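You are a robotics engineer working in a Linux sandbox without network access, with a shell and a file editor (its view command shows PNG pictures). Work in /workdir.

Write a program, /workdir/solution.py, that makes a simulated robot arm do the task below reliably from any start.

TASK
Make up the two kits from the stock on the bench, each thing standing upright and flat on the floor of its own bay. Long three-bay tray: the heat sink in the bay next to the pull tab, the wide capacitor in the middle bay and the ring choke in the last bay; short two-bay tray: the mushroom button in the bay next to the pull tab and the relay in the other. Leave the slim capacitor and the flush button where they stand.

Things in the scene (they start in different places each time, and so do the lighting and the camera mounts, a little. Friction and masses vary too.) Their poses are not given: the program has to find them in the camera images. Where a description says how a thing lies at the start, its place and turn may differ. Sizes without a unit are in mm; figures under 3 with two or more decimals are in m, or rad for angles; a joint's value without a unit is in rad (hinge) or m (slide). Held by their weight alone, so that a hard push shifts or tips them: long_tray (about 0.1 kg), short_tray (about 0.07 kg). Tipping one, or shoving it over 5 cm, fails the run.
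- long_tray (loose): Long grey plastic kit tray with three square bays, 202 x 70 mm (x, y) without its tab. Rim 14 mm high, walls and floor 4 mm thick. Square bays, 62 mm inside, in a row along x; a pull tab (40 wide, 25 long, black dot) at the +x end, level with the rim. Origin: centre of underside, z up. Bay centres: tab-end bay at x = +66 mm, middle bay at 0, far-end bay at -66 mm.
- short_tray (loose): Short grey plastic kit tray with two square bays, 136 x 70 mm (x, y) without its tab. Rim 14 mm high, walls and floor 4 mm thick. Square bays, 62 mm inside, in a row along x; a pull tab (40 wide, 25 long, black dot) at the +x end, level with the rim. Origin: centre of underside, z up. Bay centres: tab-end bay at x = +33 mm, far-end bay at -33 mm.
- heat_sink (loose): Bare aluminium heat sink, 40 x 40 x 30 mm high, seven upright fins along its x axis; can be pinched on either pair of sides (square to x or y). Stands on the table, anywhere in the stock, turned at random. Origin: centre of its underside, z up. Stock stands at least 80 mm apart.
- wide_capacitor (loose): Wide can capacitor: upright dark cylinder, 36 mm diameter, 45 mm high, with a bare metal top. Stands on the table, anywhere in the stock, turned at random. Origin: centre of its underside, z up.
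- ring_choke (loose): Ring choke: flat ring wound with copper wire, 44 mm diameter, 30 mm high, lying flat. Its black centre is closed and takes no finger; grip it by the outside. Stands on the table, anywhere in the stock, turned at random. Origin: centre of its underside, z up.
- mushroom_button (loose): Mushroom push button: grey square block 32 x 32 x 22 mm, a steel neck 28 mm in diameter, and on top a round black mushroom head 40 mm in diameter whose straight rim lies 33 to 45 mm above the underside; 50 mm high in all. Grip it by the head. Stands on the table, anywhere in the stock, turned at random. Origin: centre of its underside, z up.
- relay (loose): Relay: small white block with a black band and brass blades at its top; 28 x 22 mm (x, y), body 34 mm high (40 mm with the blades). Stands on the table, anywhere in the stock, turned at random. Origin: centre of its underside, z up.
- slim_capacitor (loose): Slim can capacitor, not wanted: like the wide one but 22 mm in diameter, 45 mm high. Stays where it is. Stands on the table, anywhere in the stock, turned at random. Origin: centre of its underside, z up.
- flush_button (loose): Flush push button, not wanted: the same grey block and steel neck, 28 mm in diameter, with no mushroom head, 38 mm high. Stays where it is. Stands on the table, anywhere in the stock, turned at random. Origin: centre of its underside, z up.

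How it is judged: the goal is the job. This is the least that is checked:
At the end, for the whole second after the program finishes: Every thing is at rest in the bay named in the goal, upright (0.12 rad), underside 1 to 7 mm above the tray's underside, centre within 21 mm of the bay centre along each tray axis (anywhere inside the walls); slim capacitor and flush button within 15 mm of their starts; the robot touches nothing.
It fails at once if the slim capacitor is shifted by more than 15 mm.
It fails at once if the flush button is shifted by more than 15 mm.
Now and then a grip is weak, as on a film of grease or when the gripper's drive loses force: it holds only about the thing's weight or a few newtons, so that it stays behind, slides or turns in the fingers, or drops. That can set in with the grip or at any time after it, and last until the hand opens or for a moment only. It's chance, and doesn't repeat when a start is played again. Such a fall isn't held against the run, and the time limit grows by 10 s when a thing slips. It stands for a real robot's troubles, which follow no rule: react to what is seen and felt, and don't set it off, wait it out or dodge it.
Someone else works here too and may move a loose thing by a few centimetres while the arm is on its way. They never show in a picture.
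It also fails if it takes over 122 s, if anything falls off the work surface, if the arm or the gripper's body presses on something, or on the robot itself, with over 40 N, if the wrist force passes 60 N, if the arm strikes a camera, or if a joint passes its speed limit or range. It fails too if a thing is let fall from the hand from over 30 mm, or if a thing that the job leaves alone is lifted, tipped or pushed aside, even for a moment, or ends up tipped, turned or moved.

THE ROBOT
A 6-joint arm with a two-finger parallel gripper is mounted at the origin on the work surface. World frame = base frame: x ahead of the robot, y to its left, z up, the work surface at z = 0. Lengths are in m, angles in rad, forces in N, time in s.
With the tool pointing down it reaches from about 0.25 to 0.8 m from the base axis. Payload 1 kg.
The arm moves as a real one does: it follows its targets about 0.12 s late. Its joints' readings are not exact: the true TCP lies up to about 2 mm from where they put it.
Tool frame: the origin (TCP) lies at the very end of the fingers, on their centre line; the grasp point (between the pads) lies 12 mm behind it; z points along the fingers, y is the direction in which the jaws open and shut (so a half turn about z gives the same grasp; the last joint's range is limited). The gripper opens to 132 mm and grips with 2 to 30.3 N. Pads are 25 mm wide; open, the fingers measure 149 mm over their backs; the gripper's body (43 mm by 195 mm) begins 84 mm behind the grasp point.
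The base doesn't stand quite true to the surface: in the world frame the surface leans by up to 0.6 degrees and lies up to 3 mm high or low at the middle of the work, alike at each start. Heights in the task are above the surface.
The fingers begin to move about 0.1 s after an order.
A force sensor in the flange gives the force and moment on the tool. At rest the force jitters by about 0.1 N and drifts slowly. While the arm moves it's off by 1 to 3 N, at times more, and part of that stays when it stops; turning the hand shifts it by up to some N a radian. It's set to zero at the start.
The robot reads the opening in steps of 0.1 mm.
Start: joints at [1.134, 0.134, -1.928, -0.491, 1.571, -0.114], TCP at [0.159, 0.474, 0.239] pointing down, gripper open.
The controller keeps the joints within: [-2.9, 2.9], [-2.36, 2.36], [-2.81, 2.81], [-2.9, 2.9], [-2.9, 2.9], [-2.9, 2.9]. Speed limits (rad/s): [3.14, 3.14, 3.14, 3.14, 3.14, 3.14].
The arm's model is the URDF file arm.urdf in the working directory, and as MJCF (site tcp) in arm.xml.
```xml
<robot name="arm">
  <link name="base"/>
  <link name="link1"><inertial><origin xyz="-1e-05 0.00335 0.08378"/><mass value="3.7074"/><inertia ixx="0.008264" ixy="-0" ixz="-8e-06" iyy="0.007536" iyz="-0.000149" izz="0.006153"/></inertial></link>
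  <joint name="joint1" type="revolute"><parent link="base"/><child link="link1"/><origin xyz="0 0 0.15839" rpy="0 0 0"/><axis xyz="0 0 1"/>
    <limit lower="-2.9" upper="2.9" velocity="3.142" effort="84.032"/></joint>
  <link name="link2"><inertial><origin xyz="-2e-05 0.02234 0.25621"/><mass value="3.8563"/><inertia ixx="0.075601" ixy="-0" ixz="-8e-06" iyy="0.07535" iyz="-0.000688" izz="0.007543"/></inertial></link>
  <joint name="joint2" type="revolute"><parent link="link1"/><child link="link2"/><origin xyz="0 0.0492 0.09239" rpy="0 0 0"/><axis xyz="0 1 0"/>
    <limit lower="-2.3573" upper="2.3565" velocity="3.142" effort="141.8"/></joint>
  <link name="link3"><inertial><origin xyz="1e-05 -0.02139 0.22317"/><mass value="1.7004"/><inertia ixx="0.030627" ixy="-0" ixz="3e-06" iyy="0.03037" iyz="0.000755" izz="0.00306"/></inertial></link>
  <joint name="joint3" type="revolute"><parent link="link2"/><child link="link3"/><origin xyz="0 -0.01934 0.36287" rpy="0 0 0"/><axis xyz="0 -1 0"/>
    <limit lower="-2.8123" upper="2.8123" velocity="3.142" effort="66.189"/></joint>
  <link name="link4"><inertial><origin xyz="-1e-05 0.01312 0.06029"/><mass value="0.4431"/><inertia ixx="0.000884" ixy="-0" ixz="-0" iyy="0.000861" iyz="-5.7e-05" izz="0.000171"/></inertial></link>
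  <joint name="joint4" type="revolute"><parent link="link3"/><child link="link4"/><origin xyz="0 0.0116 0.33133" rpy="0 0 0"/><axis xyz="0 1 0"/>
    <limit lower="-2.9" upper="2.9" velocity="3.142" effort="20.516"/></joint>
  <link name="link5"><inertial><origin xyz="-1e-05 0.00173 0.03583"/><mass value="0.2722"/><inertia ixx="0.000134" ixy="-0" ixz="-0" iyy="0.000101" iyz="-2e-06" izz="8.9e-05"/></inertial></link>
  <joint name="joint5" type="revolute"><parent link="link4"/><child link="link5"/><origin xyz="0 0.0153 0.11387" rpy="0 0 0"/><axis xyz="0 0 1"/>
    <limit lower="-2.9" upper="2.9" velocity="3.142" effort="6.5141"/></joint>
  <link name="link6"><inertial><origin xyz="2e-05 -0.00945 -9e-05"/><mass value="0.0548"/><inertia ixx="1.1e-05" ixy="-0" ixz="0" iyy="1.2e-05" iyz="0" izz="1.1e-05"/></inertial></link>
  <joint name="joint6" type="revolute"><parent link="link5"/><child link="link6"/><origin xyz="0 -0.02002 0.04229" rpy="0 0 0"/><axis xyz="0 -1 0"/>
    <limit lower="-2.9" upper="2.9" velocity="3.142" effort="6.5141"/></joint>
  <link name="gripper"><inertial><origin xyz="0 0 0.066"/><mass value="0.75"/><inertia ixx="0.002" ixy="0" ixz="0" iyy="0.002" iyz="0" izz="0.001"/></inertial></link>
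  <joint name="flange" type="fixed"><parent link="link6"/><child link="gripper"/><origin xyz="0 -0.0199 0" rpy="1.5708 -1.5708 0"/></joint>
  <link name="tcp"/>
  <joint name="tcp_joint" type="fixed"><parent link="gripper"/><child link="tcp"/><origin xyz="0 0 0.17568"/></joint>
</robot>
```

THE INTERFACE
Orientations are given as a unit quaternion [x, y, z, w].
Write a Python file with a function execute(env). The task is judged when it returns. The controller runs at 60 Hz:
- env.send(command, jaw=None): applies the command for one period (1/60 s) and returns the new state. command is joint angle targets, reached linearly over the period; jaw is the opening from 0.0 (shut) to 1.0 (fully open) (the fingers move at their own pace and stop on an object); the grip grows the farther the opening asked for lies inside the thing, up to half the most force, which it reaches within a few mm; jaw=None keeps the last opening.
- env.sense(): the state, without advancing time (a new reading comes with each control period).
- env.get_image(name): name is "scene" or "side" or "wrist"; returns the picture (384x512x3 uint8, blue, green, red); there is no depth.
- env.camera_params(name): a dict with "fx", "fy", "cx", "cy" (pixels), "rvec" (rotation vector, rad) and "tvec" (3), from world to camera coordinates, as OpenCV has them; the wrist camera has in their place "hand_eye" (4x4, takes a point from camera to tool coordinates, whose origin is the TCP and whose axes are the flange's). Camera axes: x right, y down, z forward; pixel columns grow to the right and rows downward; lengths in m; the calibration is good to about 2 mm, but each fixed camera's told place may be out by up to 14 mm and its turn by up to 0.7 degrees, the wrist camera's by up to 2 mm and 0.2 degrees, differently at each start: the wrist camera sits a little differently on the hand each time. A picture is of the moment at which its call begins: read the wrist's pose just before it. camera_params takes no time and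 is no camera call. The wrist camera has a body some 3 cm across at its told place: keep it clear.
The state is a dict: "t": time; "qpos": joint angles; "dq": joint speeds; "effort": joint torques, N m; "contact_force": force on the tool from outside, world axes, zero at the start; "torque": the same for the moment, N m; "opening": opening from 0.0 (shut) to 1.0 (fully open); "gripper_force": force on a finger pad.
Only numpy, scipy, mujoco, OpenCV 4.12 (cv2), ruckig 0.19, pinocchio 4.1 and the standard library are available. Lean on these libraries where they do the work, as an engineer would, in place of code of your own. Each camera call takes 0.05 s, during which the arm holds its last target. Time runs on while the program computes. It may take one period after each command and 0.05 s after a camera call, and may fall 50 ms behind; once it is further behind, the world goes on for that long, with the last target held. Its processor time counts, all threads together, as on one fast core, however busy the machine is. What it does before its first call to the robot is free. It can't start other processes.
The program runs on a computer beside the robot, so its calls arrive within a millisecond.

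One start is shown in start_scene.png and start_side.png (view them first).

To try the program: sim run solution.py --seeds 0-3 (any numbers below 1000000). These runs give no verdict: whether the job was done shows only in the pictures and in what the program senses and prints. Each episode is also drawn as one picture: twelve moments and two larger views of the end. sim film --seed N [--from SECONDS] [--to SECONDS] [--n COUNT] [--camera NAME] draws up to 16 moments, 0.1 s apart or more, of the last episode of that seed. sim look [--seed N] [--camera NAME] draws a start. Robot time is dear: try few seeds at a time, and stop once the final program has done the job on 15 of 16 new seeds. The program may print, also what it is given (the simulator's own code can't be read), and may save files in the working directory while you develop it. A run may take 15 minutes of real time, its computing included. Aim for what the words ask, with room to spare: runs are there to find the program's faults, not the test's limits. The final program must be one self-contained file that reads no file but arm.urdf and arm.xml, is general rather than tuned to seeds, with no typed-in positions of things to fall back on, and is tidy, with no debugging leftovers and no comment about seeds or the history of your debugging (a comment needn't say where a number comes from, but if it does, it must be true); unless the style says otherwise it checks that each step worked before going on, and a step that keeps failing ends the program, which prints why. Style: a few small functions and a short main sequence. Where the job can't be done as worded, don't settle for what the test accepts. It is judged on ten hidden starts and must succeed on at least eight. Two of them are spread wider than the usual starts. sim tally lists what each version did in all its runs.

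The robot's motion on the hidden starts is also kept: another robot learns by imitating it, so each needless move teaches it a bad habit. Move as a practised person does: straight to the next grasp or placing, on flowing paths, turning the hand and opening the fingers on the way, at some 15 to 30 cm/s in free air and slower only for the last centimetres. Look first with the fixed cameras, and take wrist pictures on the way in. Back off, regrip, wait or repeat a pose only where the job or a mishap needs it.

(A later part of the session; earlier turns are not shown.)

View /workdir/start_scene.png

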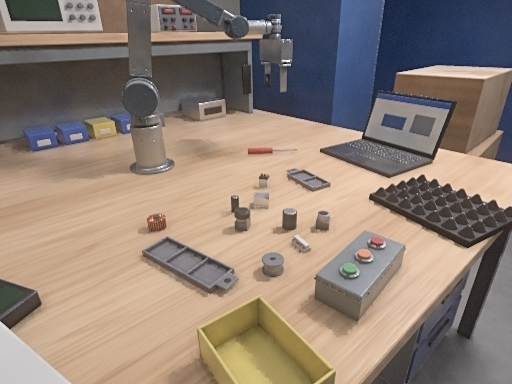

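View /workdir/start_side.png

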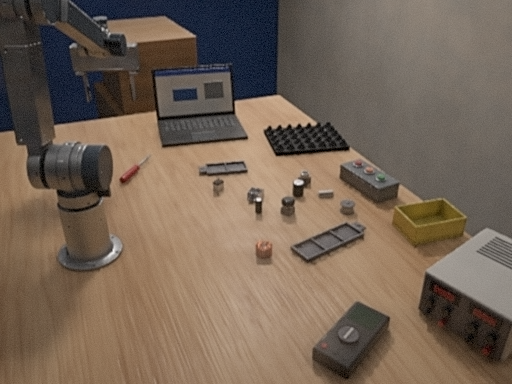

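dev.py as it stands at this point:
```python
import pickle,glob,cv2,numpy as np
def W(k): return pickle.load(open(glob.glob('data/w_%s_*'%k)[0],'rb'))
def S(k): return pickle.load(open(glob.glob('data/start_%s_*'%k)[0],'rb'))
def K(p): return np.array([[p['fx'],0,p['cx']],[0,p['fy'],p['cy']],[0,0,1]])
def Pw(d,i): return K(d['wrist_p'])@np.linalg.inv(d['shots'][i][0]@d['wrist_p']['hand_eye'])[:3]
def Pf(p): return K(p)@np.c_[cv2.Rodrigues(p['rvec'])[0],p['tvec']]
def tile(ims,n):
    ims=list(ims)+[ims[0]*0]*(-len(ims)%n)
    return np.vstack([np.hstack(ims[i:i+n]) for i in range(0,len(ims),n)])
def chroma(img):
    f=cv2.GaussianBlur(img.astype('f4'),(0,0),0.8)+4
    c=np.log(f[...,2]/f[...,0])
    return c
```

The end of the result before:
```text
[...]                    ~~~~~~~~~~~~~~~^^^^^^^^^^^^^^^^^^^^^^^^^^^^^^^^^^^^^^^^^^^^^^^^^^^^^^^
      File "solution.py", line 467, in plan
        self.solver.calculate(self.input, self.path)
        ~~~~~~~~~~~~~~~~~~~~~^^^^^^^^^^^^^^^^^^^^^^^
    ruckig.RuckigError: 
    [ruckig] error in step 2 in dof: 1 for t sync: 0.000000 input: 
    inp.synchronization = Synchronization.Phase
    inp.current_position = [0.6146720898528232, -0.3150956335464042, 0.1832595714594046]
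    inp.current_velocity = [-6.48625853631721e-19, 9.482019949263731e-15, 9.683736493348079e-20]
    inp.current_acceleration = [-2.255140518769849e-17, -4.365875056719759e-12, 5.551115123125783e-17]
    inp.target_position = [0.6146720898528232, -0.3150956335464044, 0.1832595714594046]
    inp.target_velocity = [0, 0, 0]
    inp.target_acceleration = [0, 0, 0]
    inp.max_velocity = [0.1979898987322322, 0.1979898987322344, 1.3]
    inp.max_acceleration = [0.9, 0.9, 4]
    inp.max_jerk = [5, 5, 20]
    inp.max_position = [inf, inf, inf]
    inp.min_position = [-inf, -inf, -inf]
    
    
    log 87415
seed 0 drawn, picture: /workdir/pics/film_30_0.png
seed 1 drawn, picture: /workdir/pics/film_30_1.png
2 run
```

```bash
cd /workdir; wc -l solution.py; cat > an.py <<'E'
import sys,pickle,numpy as np,cv2,pinocchio as pin
from dev import tile
M=pin.buildModelFromUrdf('arm.urdf');D=M.createData();F=M.getFrameId('tcp')
def fk(q):
    pin.framesForwardKinematics(M,D,q);T=D.oMf[F];return np.r_[T.translation,np.arctan2(T.rotation[1,0],T.rotation[0,0])]
def R(k):return pickle.load(open('data/r_%s.pkl'%k,'rb'))
def plot(d,t0=0,t1=1e9,f='v0.png'):
    L=[l for l in d['log'] if t0<=l[2]['t']<=t1];t=np.array([l[2]['t'] for l in L]);p=np.array([fk(l[2]['qpos']) for l in L])
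    v=np.r_[0,np.linalg.norm(np.diff(p[:,:3],axis=0),axis=1)/np.diff(t)]
    rows=[('x',p[:,0]),('y',p[:,1]),('z',p[:,2]),('yaw',p[:,3]),('v',v),('open',[l[2]['opening']*132 for l in L]),('grip',[l[2]['gripper_force'] for l in L]),('fz',[l[2]['contact_force'][2] for l in L])]
    im=np.full((130*len(rows),1800,3),255,'u1');X=lambda a:(a-t[0])/(t[-1]-t[0])*1790
    for s in range(int(t[0])+1,int(t[-1])+1):cv2.line(im,(int(X(s)),0),(int(X(s)),2000),(220,220,220));cv2.putText(im,str(s),(int(X(s)),im.shape[0]-3),0,.4,(0,0,0))
    for i,(n,y) in enumerate(rows):
        y=np.array(y);cv2.polylines(im,[np.c_[X(t),130*i+120-(y-y.min())/(np.ptp(y)+1e-9)*105].astype('i4')],False,(200,0,0),1,cv2.LINE_AA);cv2.putText(im,'%s %.3f..%.3f'%(n,y.min(),y.max()),(5,130*i+12),0,.45,(0,0,200))
    for pc in d['pics']:cv2.circle(im,(int(X(pc[1]['t'])),130*4+126),2,(0,150,0),-1)
    cv2.imwrite(f,im)
def pics(d,t0,t1,f='v1.png',n=12):
    P=[p for p in d['pics'] if t0<=p[1]['t']<=t1];P=[P[i] for i in sorted(set(np.linspace(0,len(P)-1,n).round().astype(int)))];o=[]
    for p in P:
        im=p[2].copy();cv2.putText(im,'%.2f z%.3f'%(p[1]['t'],fk(p[1]['qpos'])[2]),(5,15),0,.5,(0,255,255));o.append(im)
    cv2.imwrite(f,tile(o,4))
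def ev(d,t0=0,t1=1e9):
    last=None
    for t,e in d['ev']:
        if t0<=t<=t1:
            if t!=last:print('\n%.2f'%t,end=' ');last=t
            if e[0] in('identify','fit_tray') and e[2]:r=e[2];print('%s:%.2f(%d,%d,%d)'%(r[1][:5],r[0],*(r[2]*[1000,1000,57.3]).round()),end=' ')
            else:print(e,end=' ')
    print()
if __name__=='__main__':
    d=R(sys.argv[1]);a=[float(x) for x in sys.argv[2:]] or [0,1e9];plot(d,*a);pics(d,*a);ev(d,*a)
E
python3 an.py 67407
```

View /workdir/v0.png

View /workdir/pics/film_30_0.png

```text
749 solution.py

0.00 ['survey_trays', [], {'long_tray': array([ 0.45540162, -0.25437231,  0.06981317]), 'short_tray': array([0.62737195, 0.19326391, 3.01069296])}] ['search', [], True] 
0.46 termi:0.63(167,375,53) termi:0.46(235,468,53) 
0.97 termi:0.58(174,384,53) termi:0.58(174,383,53) termi:0.49(237,469,53) 
1.49 termi:0.59(170,401,53) termi:0.48(250,474,53) 
2.02 short:0.55(628,196,174) spool:0.72(494,130,0) ring_:0.60(165,350,11) slim_:0.39(452,-7,45) slim_:0.45(462,21,75) relay:0.65(450,65,120) ring_:0.39(619,121,4) slim_:0.78(558,112,45) 
2.56 short:0.70(628,195,173) spool:0.72(493,129,0) slim_:0.37(459,-22,75) slim_:0.83(558,111,45) ring_:0.64(627,108,8) termi:0.30(604,6,8) 
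3.09 short:0.57(628,195,173) spool:0.70(493,130,0) ring_:0.54(165,348,11) mushr:0.48(452,-15,0) slim_:0.83(558,111,45) ring_:0.59(627,109,8) slim_:0.33(456,67,45) 
3.62 short:0.76(628,195,173) spool:0.70(493,129,0) heat_:0.40(603,-14,104) relay:0.63(449,63,125) slim_:0.79(558,111,45) ring_:0.61(627,109,8) 
4.15 short:0.96(629,193,173) termi:0.68(677,3,165) ring_:0.62(627,107,8) slim_:0.82(558,109,45) spool:0.12(504,151,0) ring_:0.09(587,-9,0) 
4.48 short:0.94(629,193,174) spool:0.81(494,128,0) ring_:0.65(627,107,8) slim_:0.31(618,28,0) 
4.82 short:0.77(629,193,174) ring_:0.66(627,108,8) slim_:0.18(523,136,15) 
5.15 short:0.68(629,193,174) ring_:0.65(628,107,8) spool:0.25(535,132,0) ['reach', ['ring_choke'], True] 
5.45 ['grip', ['ring_choke'], True] 
7.02 long_:0.26(456,-248,3) 
7.45 long_:0.57(455,-256,5) 
7.88 long_:0.49(457,-254,4) 
8.35 ['touch', 'ring_choke', np.float64(1.2), array([ 0.39, -0.26]), array([ 0.0002, -0.    ])] ['carry', ['ring_choke'], True] 
8.52 ['let_go', ['ring_choke'], None] 
8.72 ['seated', 'ring_choke', np.float64(0.73), array([-0.0018, -0.0044])] ['seated', ['ring_choke'], np.True_] ['search', [], True] 
9.25 long_:0.61(454,-255,4) 
9.78 long_:0.26(456,-250,5) mushr:0.68(447,-18,0) slim_:0.16(579,-14,60) relay:0.67(443,64,125) 
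10.31 spool:0.62(489,130,0) mushr:0.73(450,-17,0) slim_:0.79(555,110,45) relay:0.33(445,64,125) 
10.64 spool:0.68(491,129,0) mushr:0.67(450,-16,0) relay:0.71(446,65,125) 
10.97 mushr:0.82(450,-17,0) spool:0.43(490,128,0) relay:0.65(446,64,125) ['reach', ['relay'], True] 
11.28 ['grip', ['relay'], True] 
12.14 short:0.58(626,193,173) 
12.57 short:0.80(627,193,174) 
13.01 short:0.43(629,193,173) 
13.84 ['touch', 'relay', np.float64(0.4), array([0.66, 0.19]), array([ 0.0009, -0.    ])] ['carry', ['relay'], True] 
14.01 ['let_go', ['relay'], None] 
14.22 ['seated', 'relay', np.float64(0.38), array([-0.0015, -0.0002])] ['seated', ['relay'], np.True_] ['search', [], True] 
14.76 short:0.83(627,193,174) spool:0.38(493,128,0) termi:0.58(674,2,165) relay:0.21(616,9,15) 
15.28 short:0.71(626,193,173) heat_:0.74(602,-19,100) slim_:0.83(555,109,45) spool:0.14(502,102,0) 
15.79 spool:0.43(490,128,0) mushr:0.77(450,-18,0) slim_:0.52(554,110,45) 
16.12 mushr:0.68(450,-18,0) relay:0.31(496,114,0) 
16.46 mushr:0.59(450,-18,0) flush:0.14(501,76,0) ['reach', ['mushroom_button'], True] 
16.76 ['grip', ['mushroom_button'], True] 
17.66 short:0.24(626,192,173) 
18.09 short:0.81(627,193,173) 
18.52 short:0.61(627,193,174) 
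19.38 ['touch', 'mushroom_button', np.float64(-0.2), array([0.6, 0.2]), array([-0.0008, -0.    ])] ['carry', ['mushroom_button'], True] 
19.54 ['let_go', ['mushroom_button'], None] 
19.76 ['seated', 'mushroom_button', np.float64(0.26), array([-0.0032,  0.0012])] ['the mushroom_button does not stand in its bay'] ['seated', ['mushroom_button'], False] ['search', [], True] 
20.29 short:0.88(627,193,174) spool:0.79(493,128,0) termi:0.34(675,3,165) termi:0.26(597,2,15) 
20.82 short:0.52(626,192,174) heat_:0.83(601,-19,100) spool:0.56(492,127,0) wide_:0.84(667,-67,60) flush:0.57(599,-142,0) slim_:0.68(556,108,45) termi:0.65(673,2,165) 
21.15 heat_:0.84(600,-19,100) spool:0.49(493,126,0) wide_:0.74(666,-66,60) flush:0.90(599,-142,0) slim_:0.63(555,107,45) termi:0.64(673,2,165) 
21.48 heat_:0.75(601,-21,100) wide_:0.80(667,-67,60) flush:0.25(599,-141,0) termi:0.65(674,3,165) flush:0.28(538,98,0) 
21.82 heat_:0.71(600,-18,104) wide_:0.62(667,-66,60) termi:0.64(674,3,165) flush:0.07(626,-107,0) ['reach', ['heat_sink'], True] 
22.12 ['grip', ['heat_sink'], True] 
22.95 long_:0.13(456,-247,2) 
23.38 long_:0.30(456,-257,4) 
23.82 long_:0.29(454,-256,4) 
24.25 ['touch', 'heat_sink', np.float64(1.5), array([ 0.52, -0.25]), array([-0.0002,  0.    ])] ['carry', ['heat_sink'], True] 
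24.42 ['let_go', ['heat_sink'], None] 
24.62 ['seated', 'heat_sink', np.float64(0.46), array([-0.0066, -0.0086])] ['seated', ['heat_sink'], np.True_] ['search', [], True] 
25.13 long_:0.54(455,-256,4) flush:0.90(596,-140,0) flush:0.21(650,-82,0) 
25.67 long_:0.37(456,-259,5) wide_:0.81(664,-67,60) flush:0.80(598,-140,0) termi:0.71(673,2,165) termi:0.27(539,98,135) 
26.19 wide_:0.86(664,-67,60) termi:0.59(672,2,165) termi:0.33(601,-192,90) 
26.52 wide_:0.75(665,-67,60) termi:0.65(672,3,165) termi:0.19(609,-154,68) 
26.86 wide_:0.65(666,-67,60) termi:0.60(672,2,165) slim_:0.20(639,-130,15) ['reach', ['wide_capacitor'], True] 
27.11 ['grip', ['wide_capacitor'], True] 
28.09 long_:0.38(456,-257,5) 
28.52 long_:0.44(456,-256,4) 
28.96 long_:0.52(454,-256,5) 
29.81 ['touch', 'wide_capacitor', np.float64(-0.3), array([ 0.45, -0.26]), array([0.0014, 0.    ])] ['carry', ['wide_capacitor'], True] 
29.98 ['let_go', ['wide_capacitor'], None] 
30.19 ['seated', 'wide_capacitor', np.float64(0.44), array([-0.0003, -0.003 ])] ['seated', ['wide_capacitor'], np.True_] 
30.62 long_:0.69(452,-255,4) 
31.06 long_:0.58(455,-254,4) 
31.49 spool:0.61(489,130,0) 
31.93 spool:0.74(492,130,0) slim_:0.90(556,110,45) 
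32.36 short:0.71(627,193,173) spool:0.75(493,129,0) relay:0.50(663,19,165) slim_:0.87(556,110,45) ['search', [], False] ["stopped: can't find the mushroom_button"]
```

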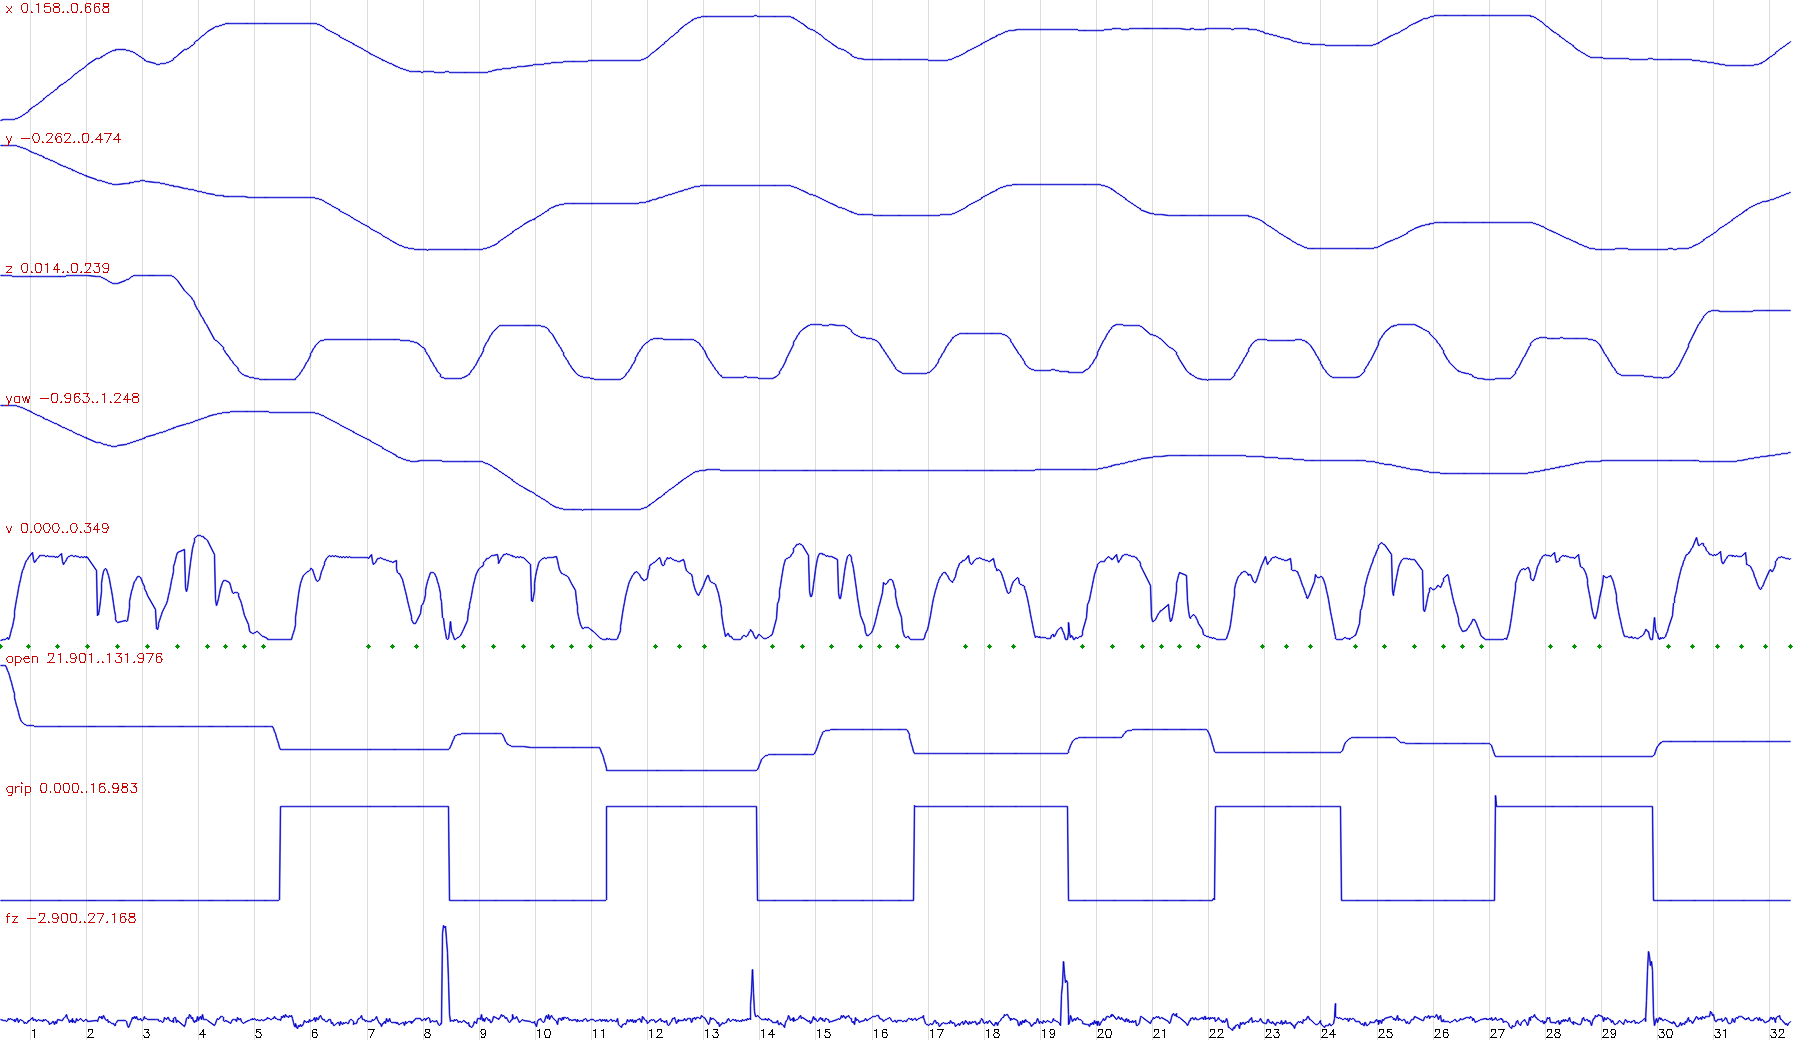

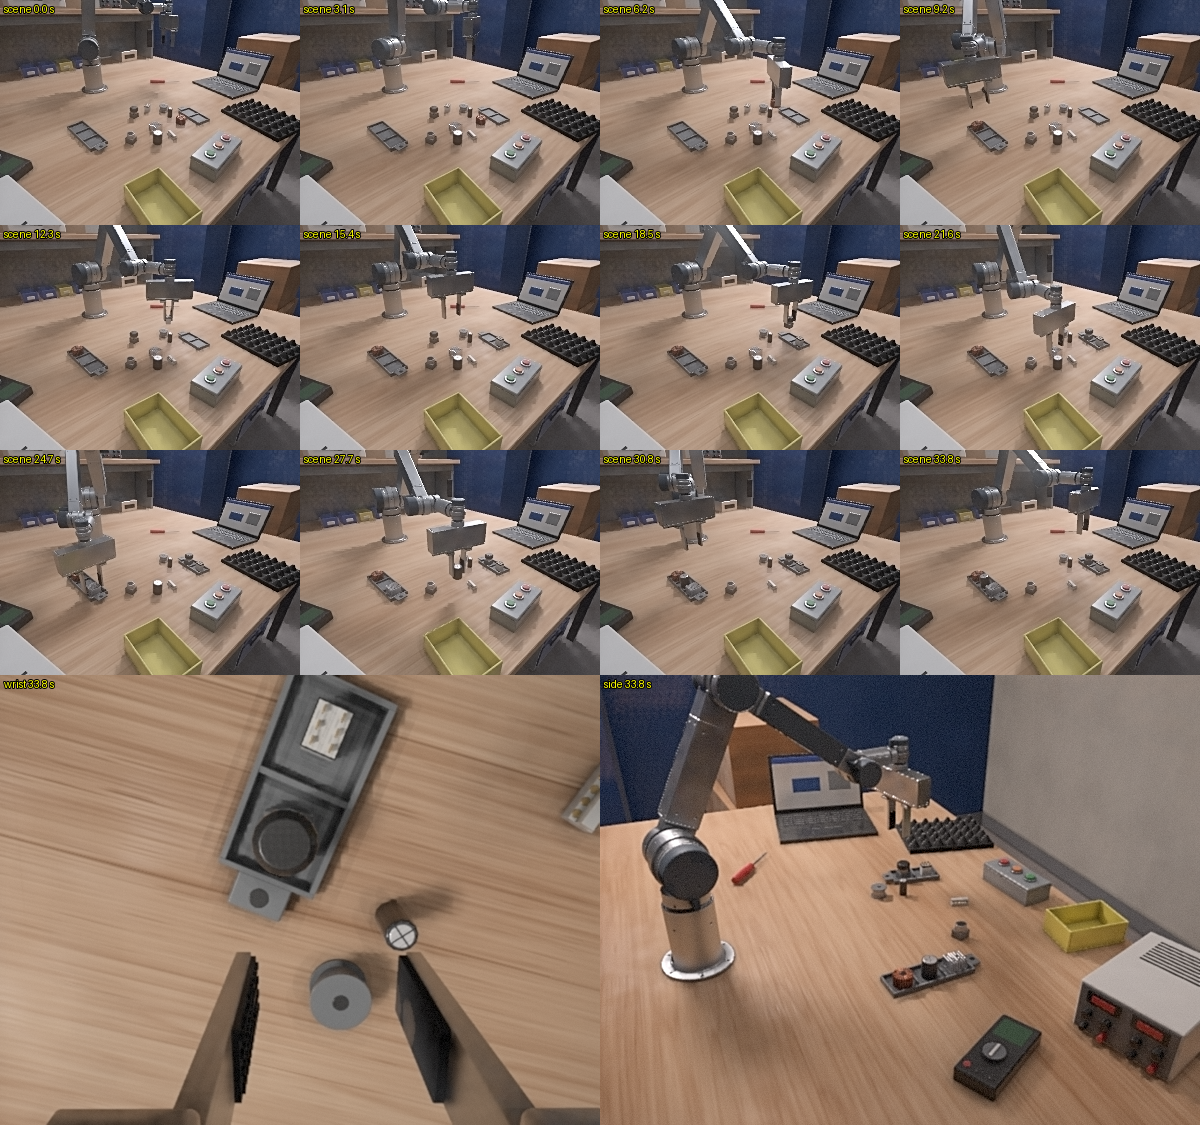

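```bash
cd /workdir; python3 - <<'E'
from an import *
d=R(67407);P=[p for p in d['pics'] if any(abs(p[1]['t']+.05-t)<.04 for t in(8.72,14.22,19.76,24.62,30.19,7.88,13.01,18.52,23.38,23.82,28.96,21.82))]
o=[]
for p in P:
    im=p[2].copy()
    for h in p[4]:
        u=h@p[3][:,:3].T+p[3][:,3];cv2.polylines(im,[cv2.convexHull((u[:,:2]/u[:,2:]).astype('i4'))],True,(0,255,0))
    o.append(im)
cv2.imwrite('v1.png',tile(o,4))
for c,j,s in d['log']:
    if 23.9<s['t']<24.6:print(round(s['t'],2),fk(c)[2].round(4),fk(s['qpos'])[2].round(4),s['contact_force'].round(1),round(s['opening']*132,1))
E
```

View /workdir/v1.png

```text
Traceback (most recent call last):
  File "<stdin>", line 9, in <module>
  File "/workdir/dev.py", line 8, in tile
    ims=list(ims)+[ims[0]*0]*(-len(ims)%n)
                   ~~~^^^
IndexError: list index out of range
```

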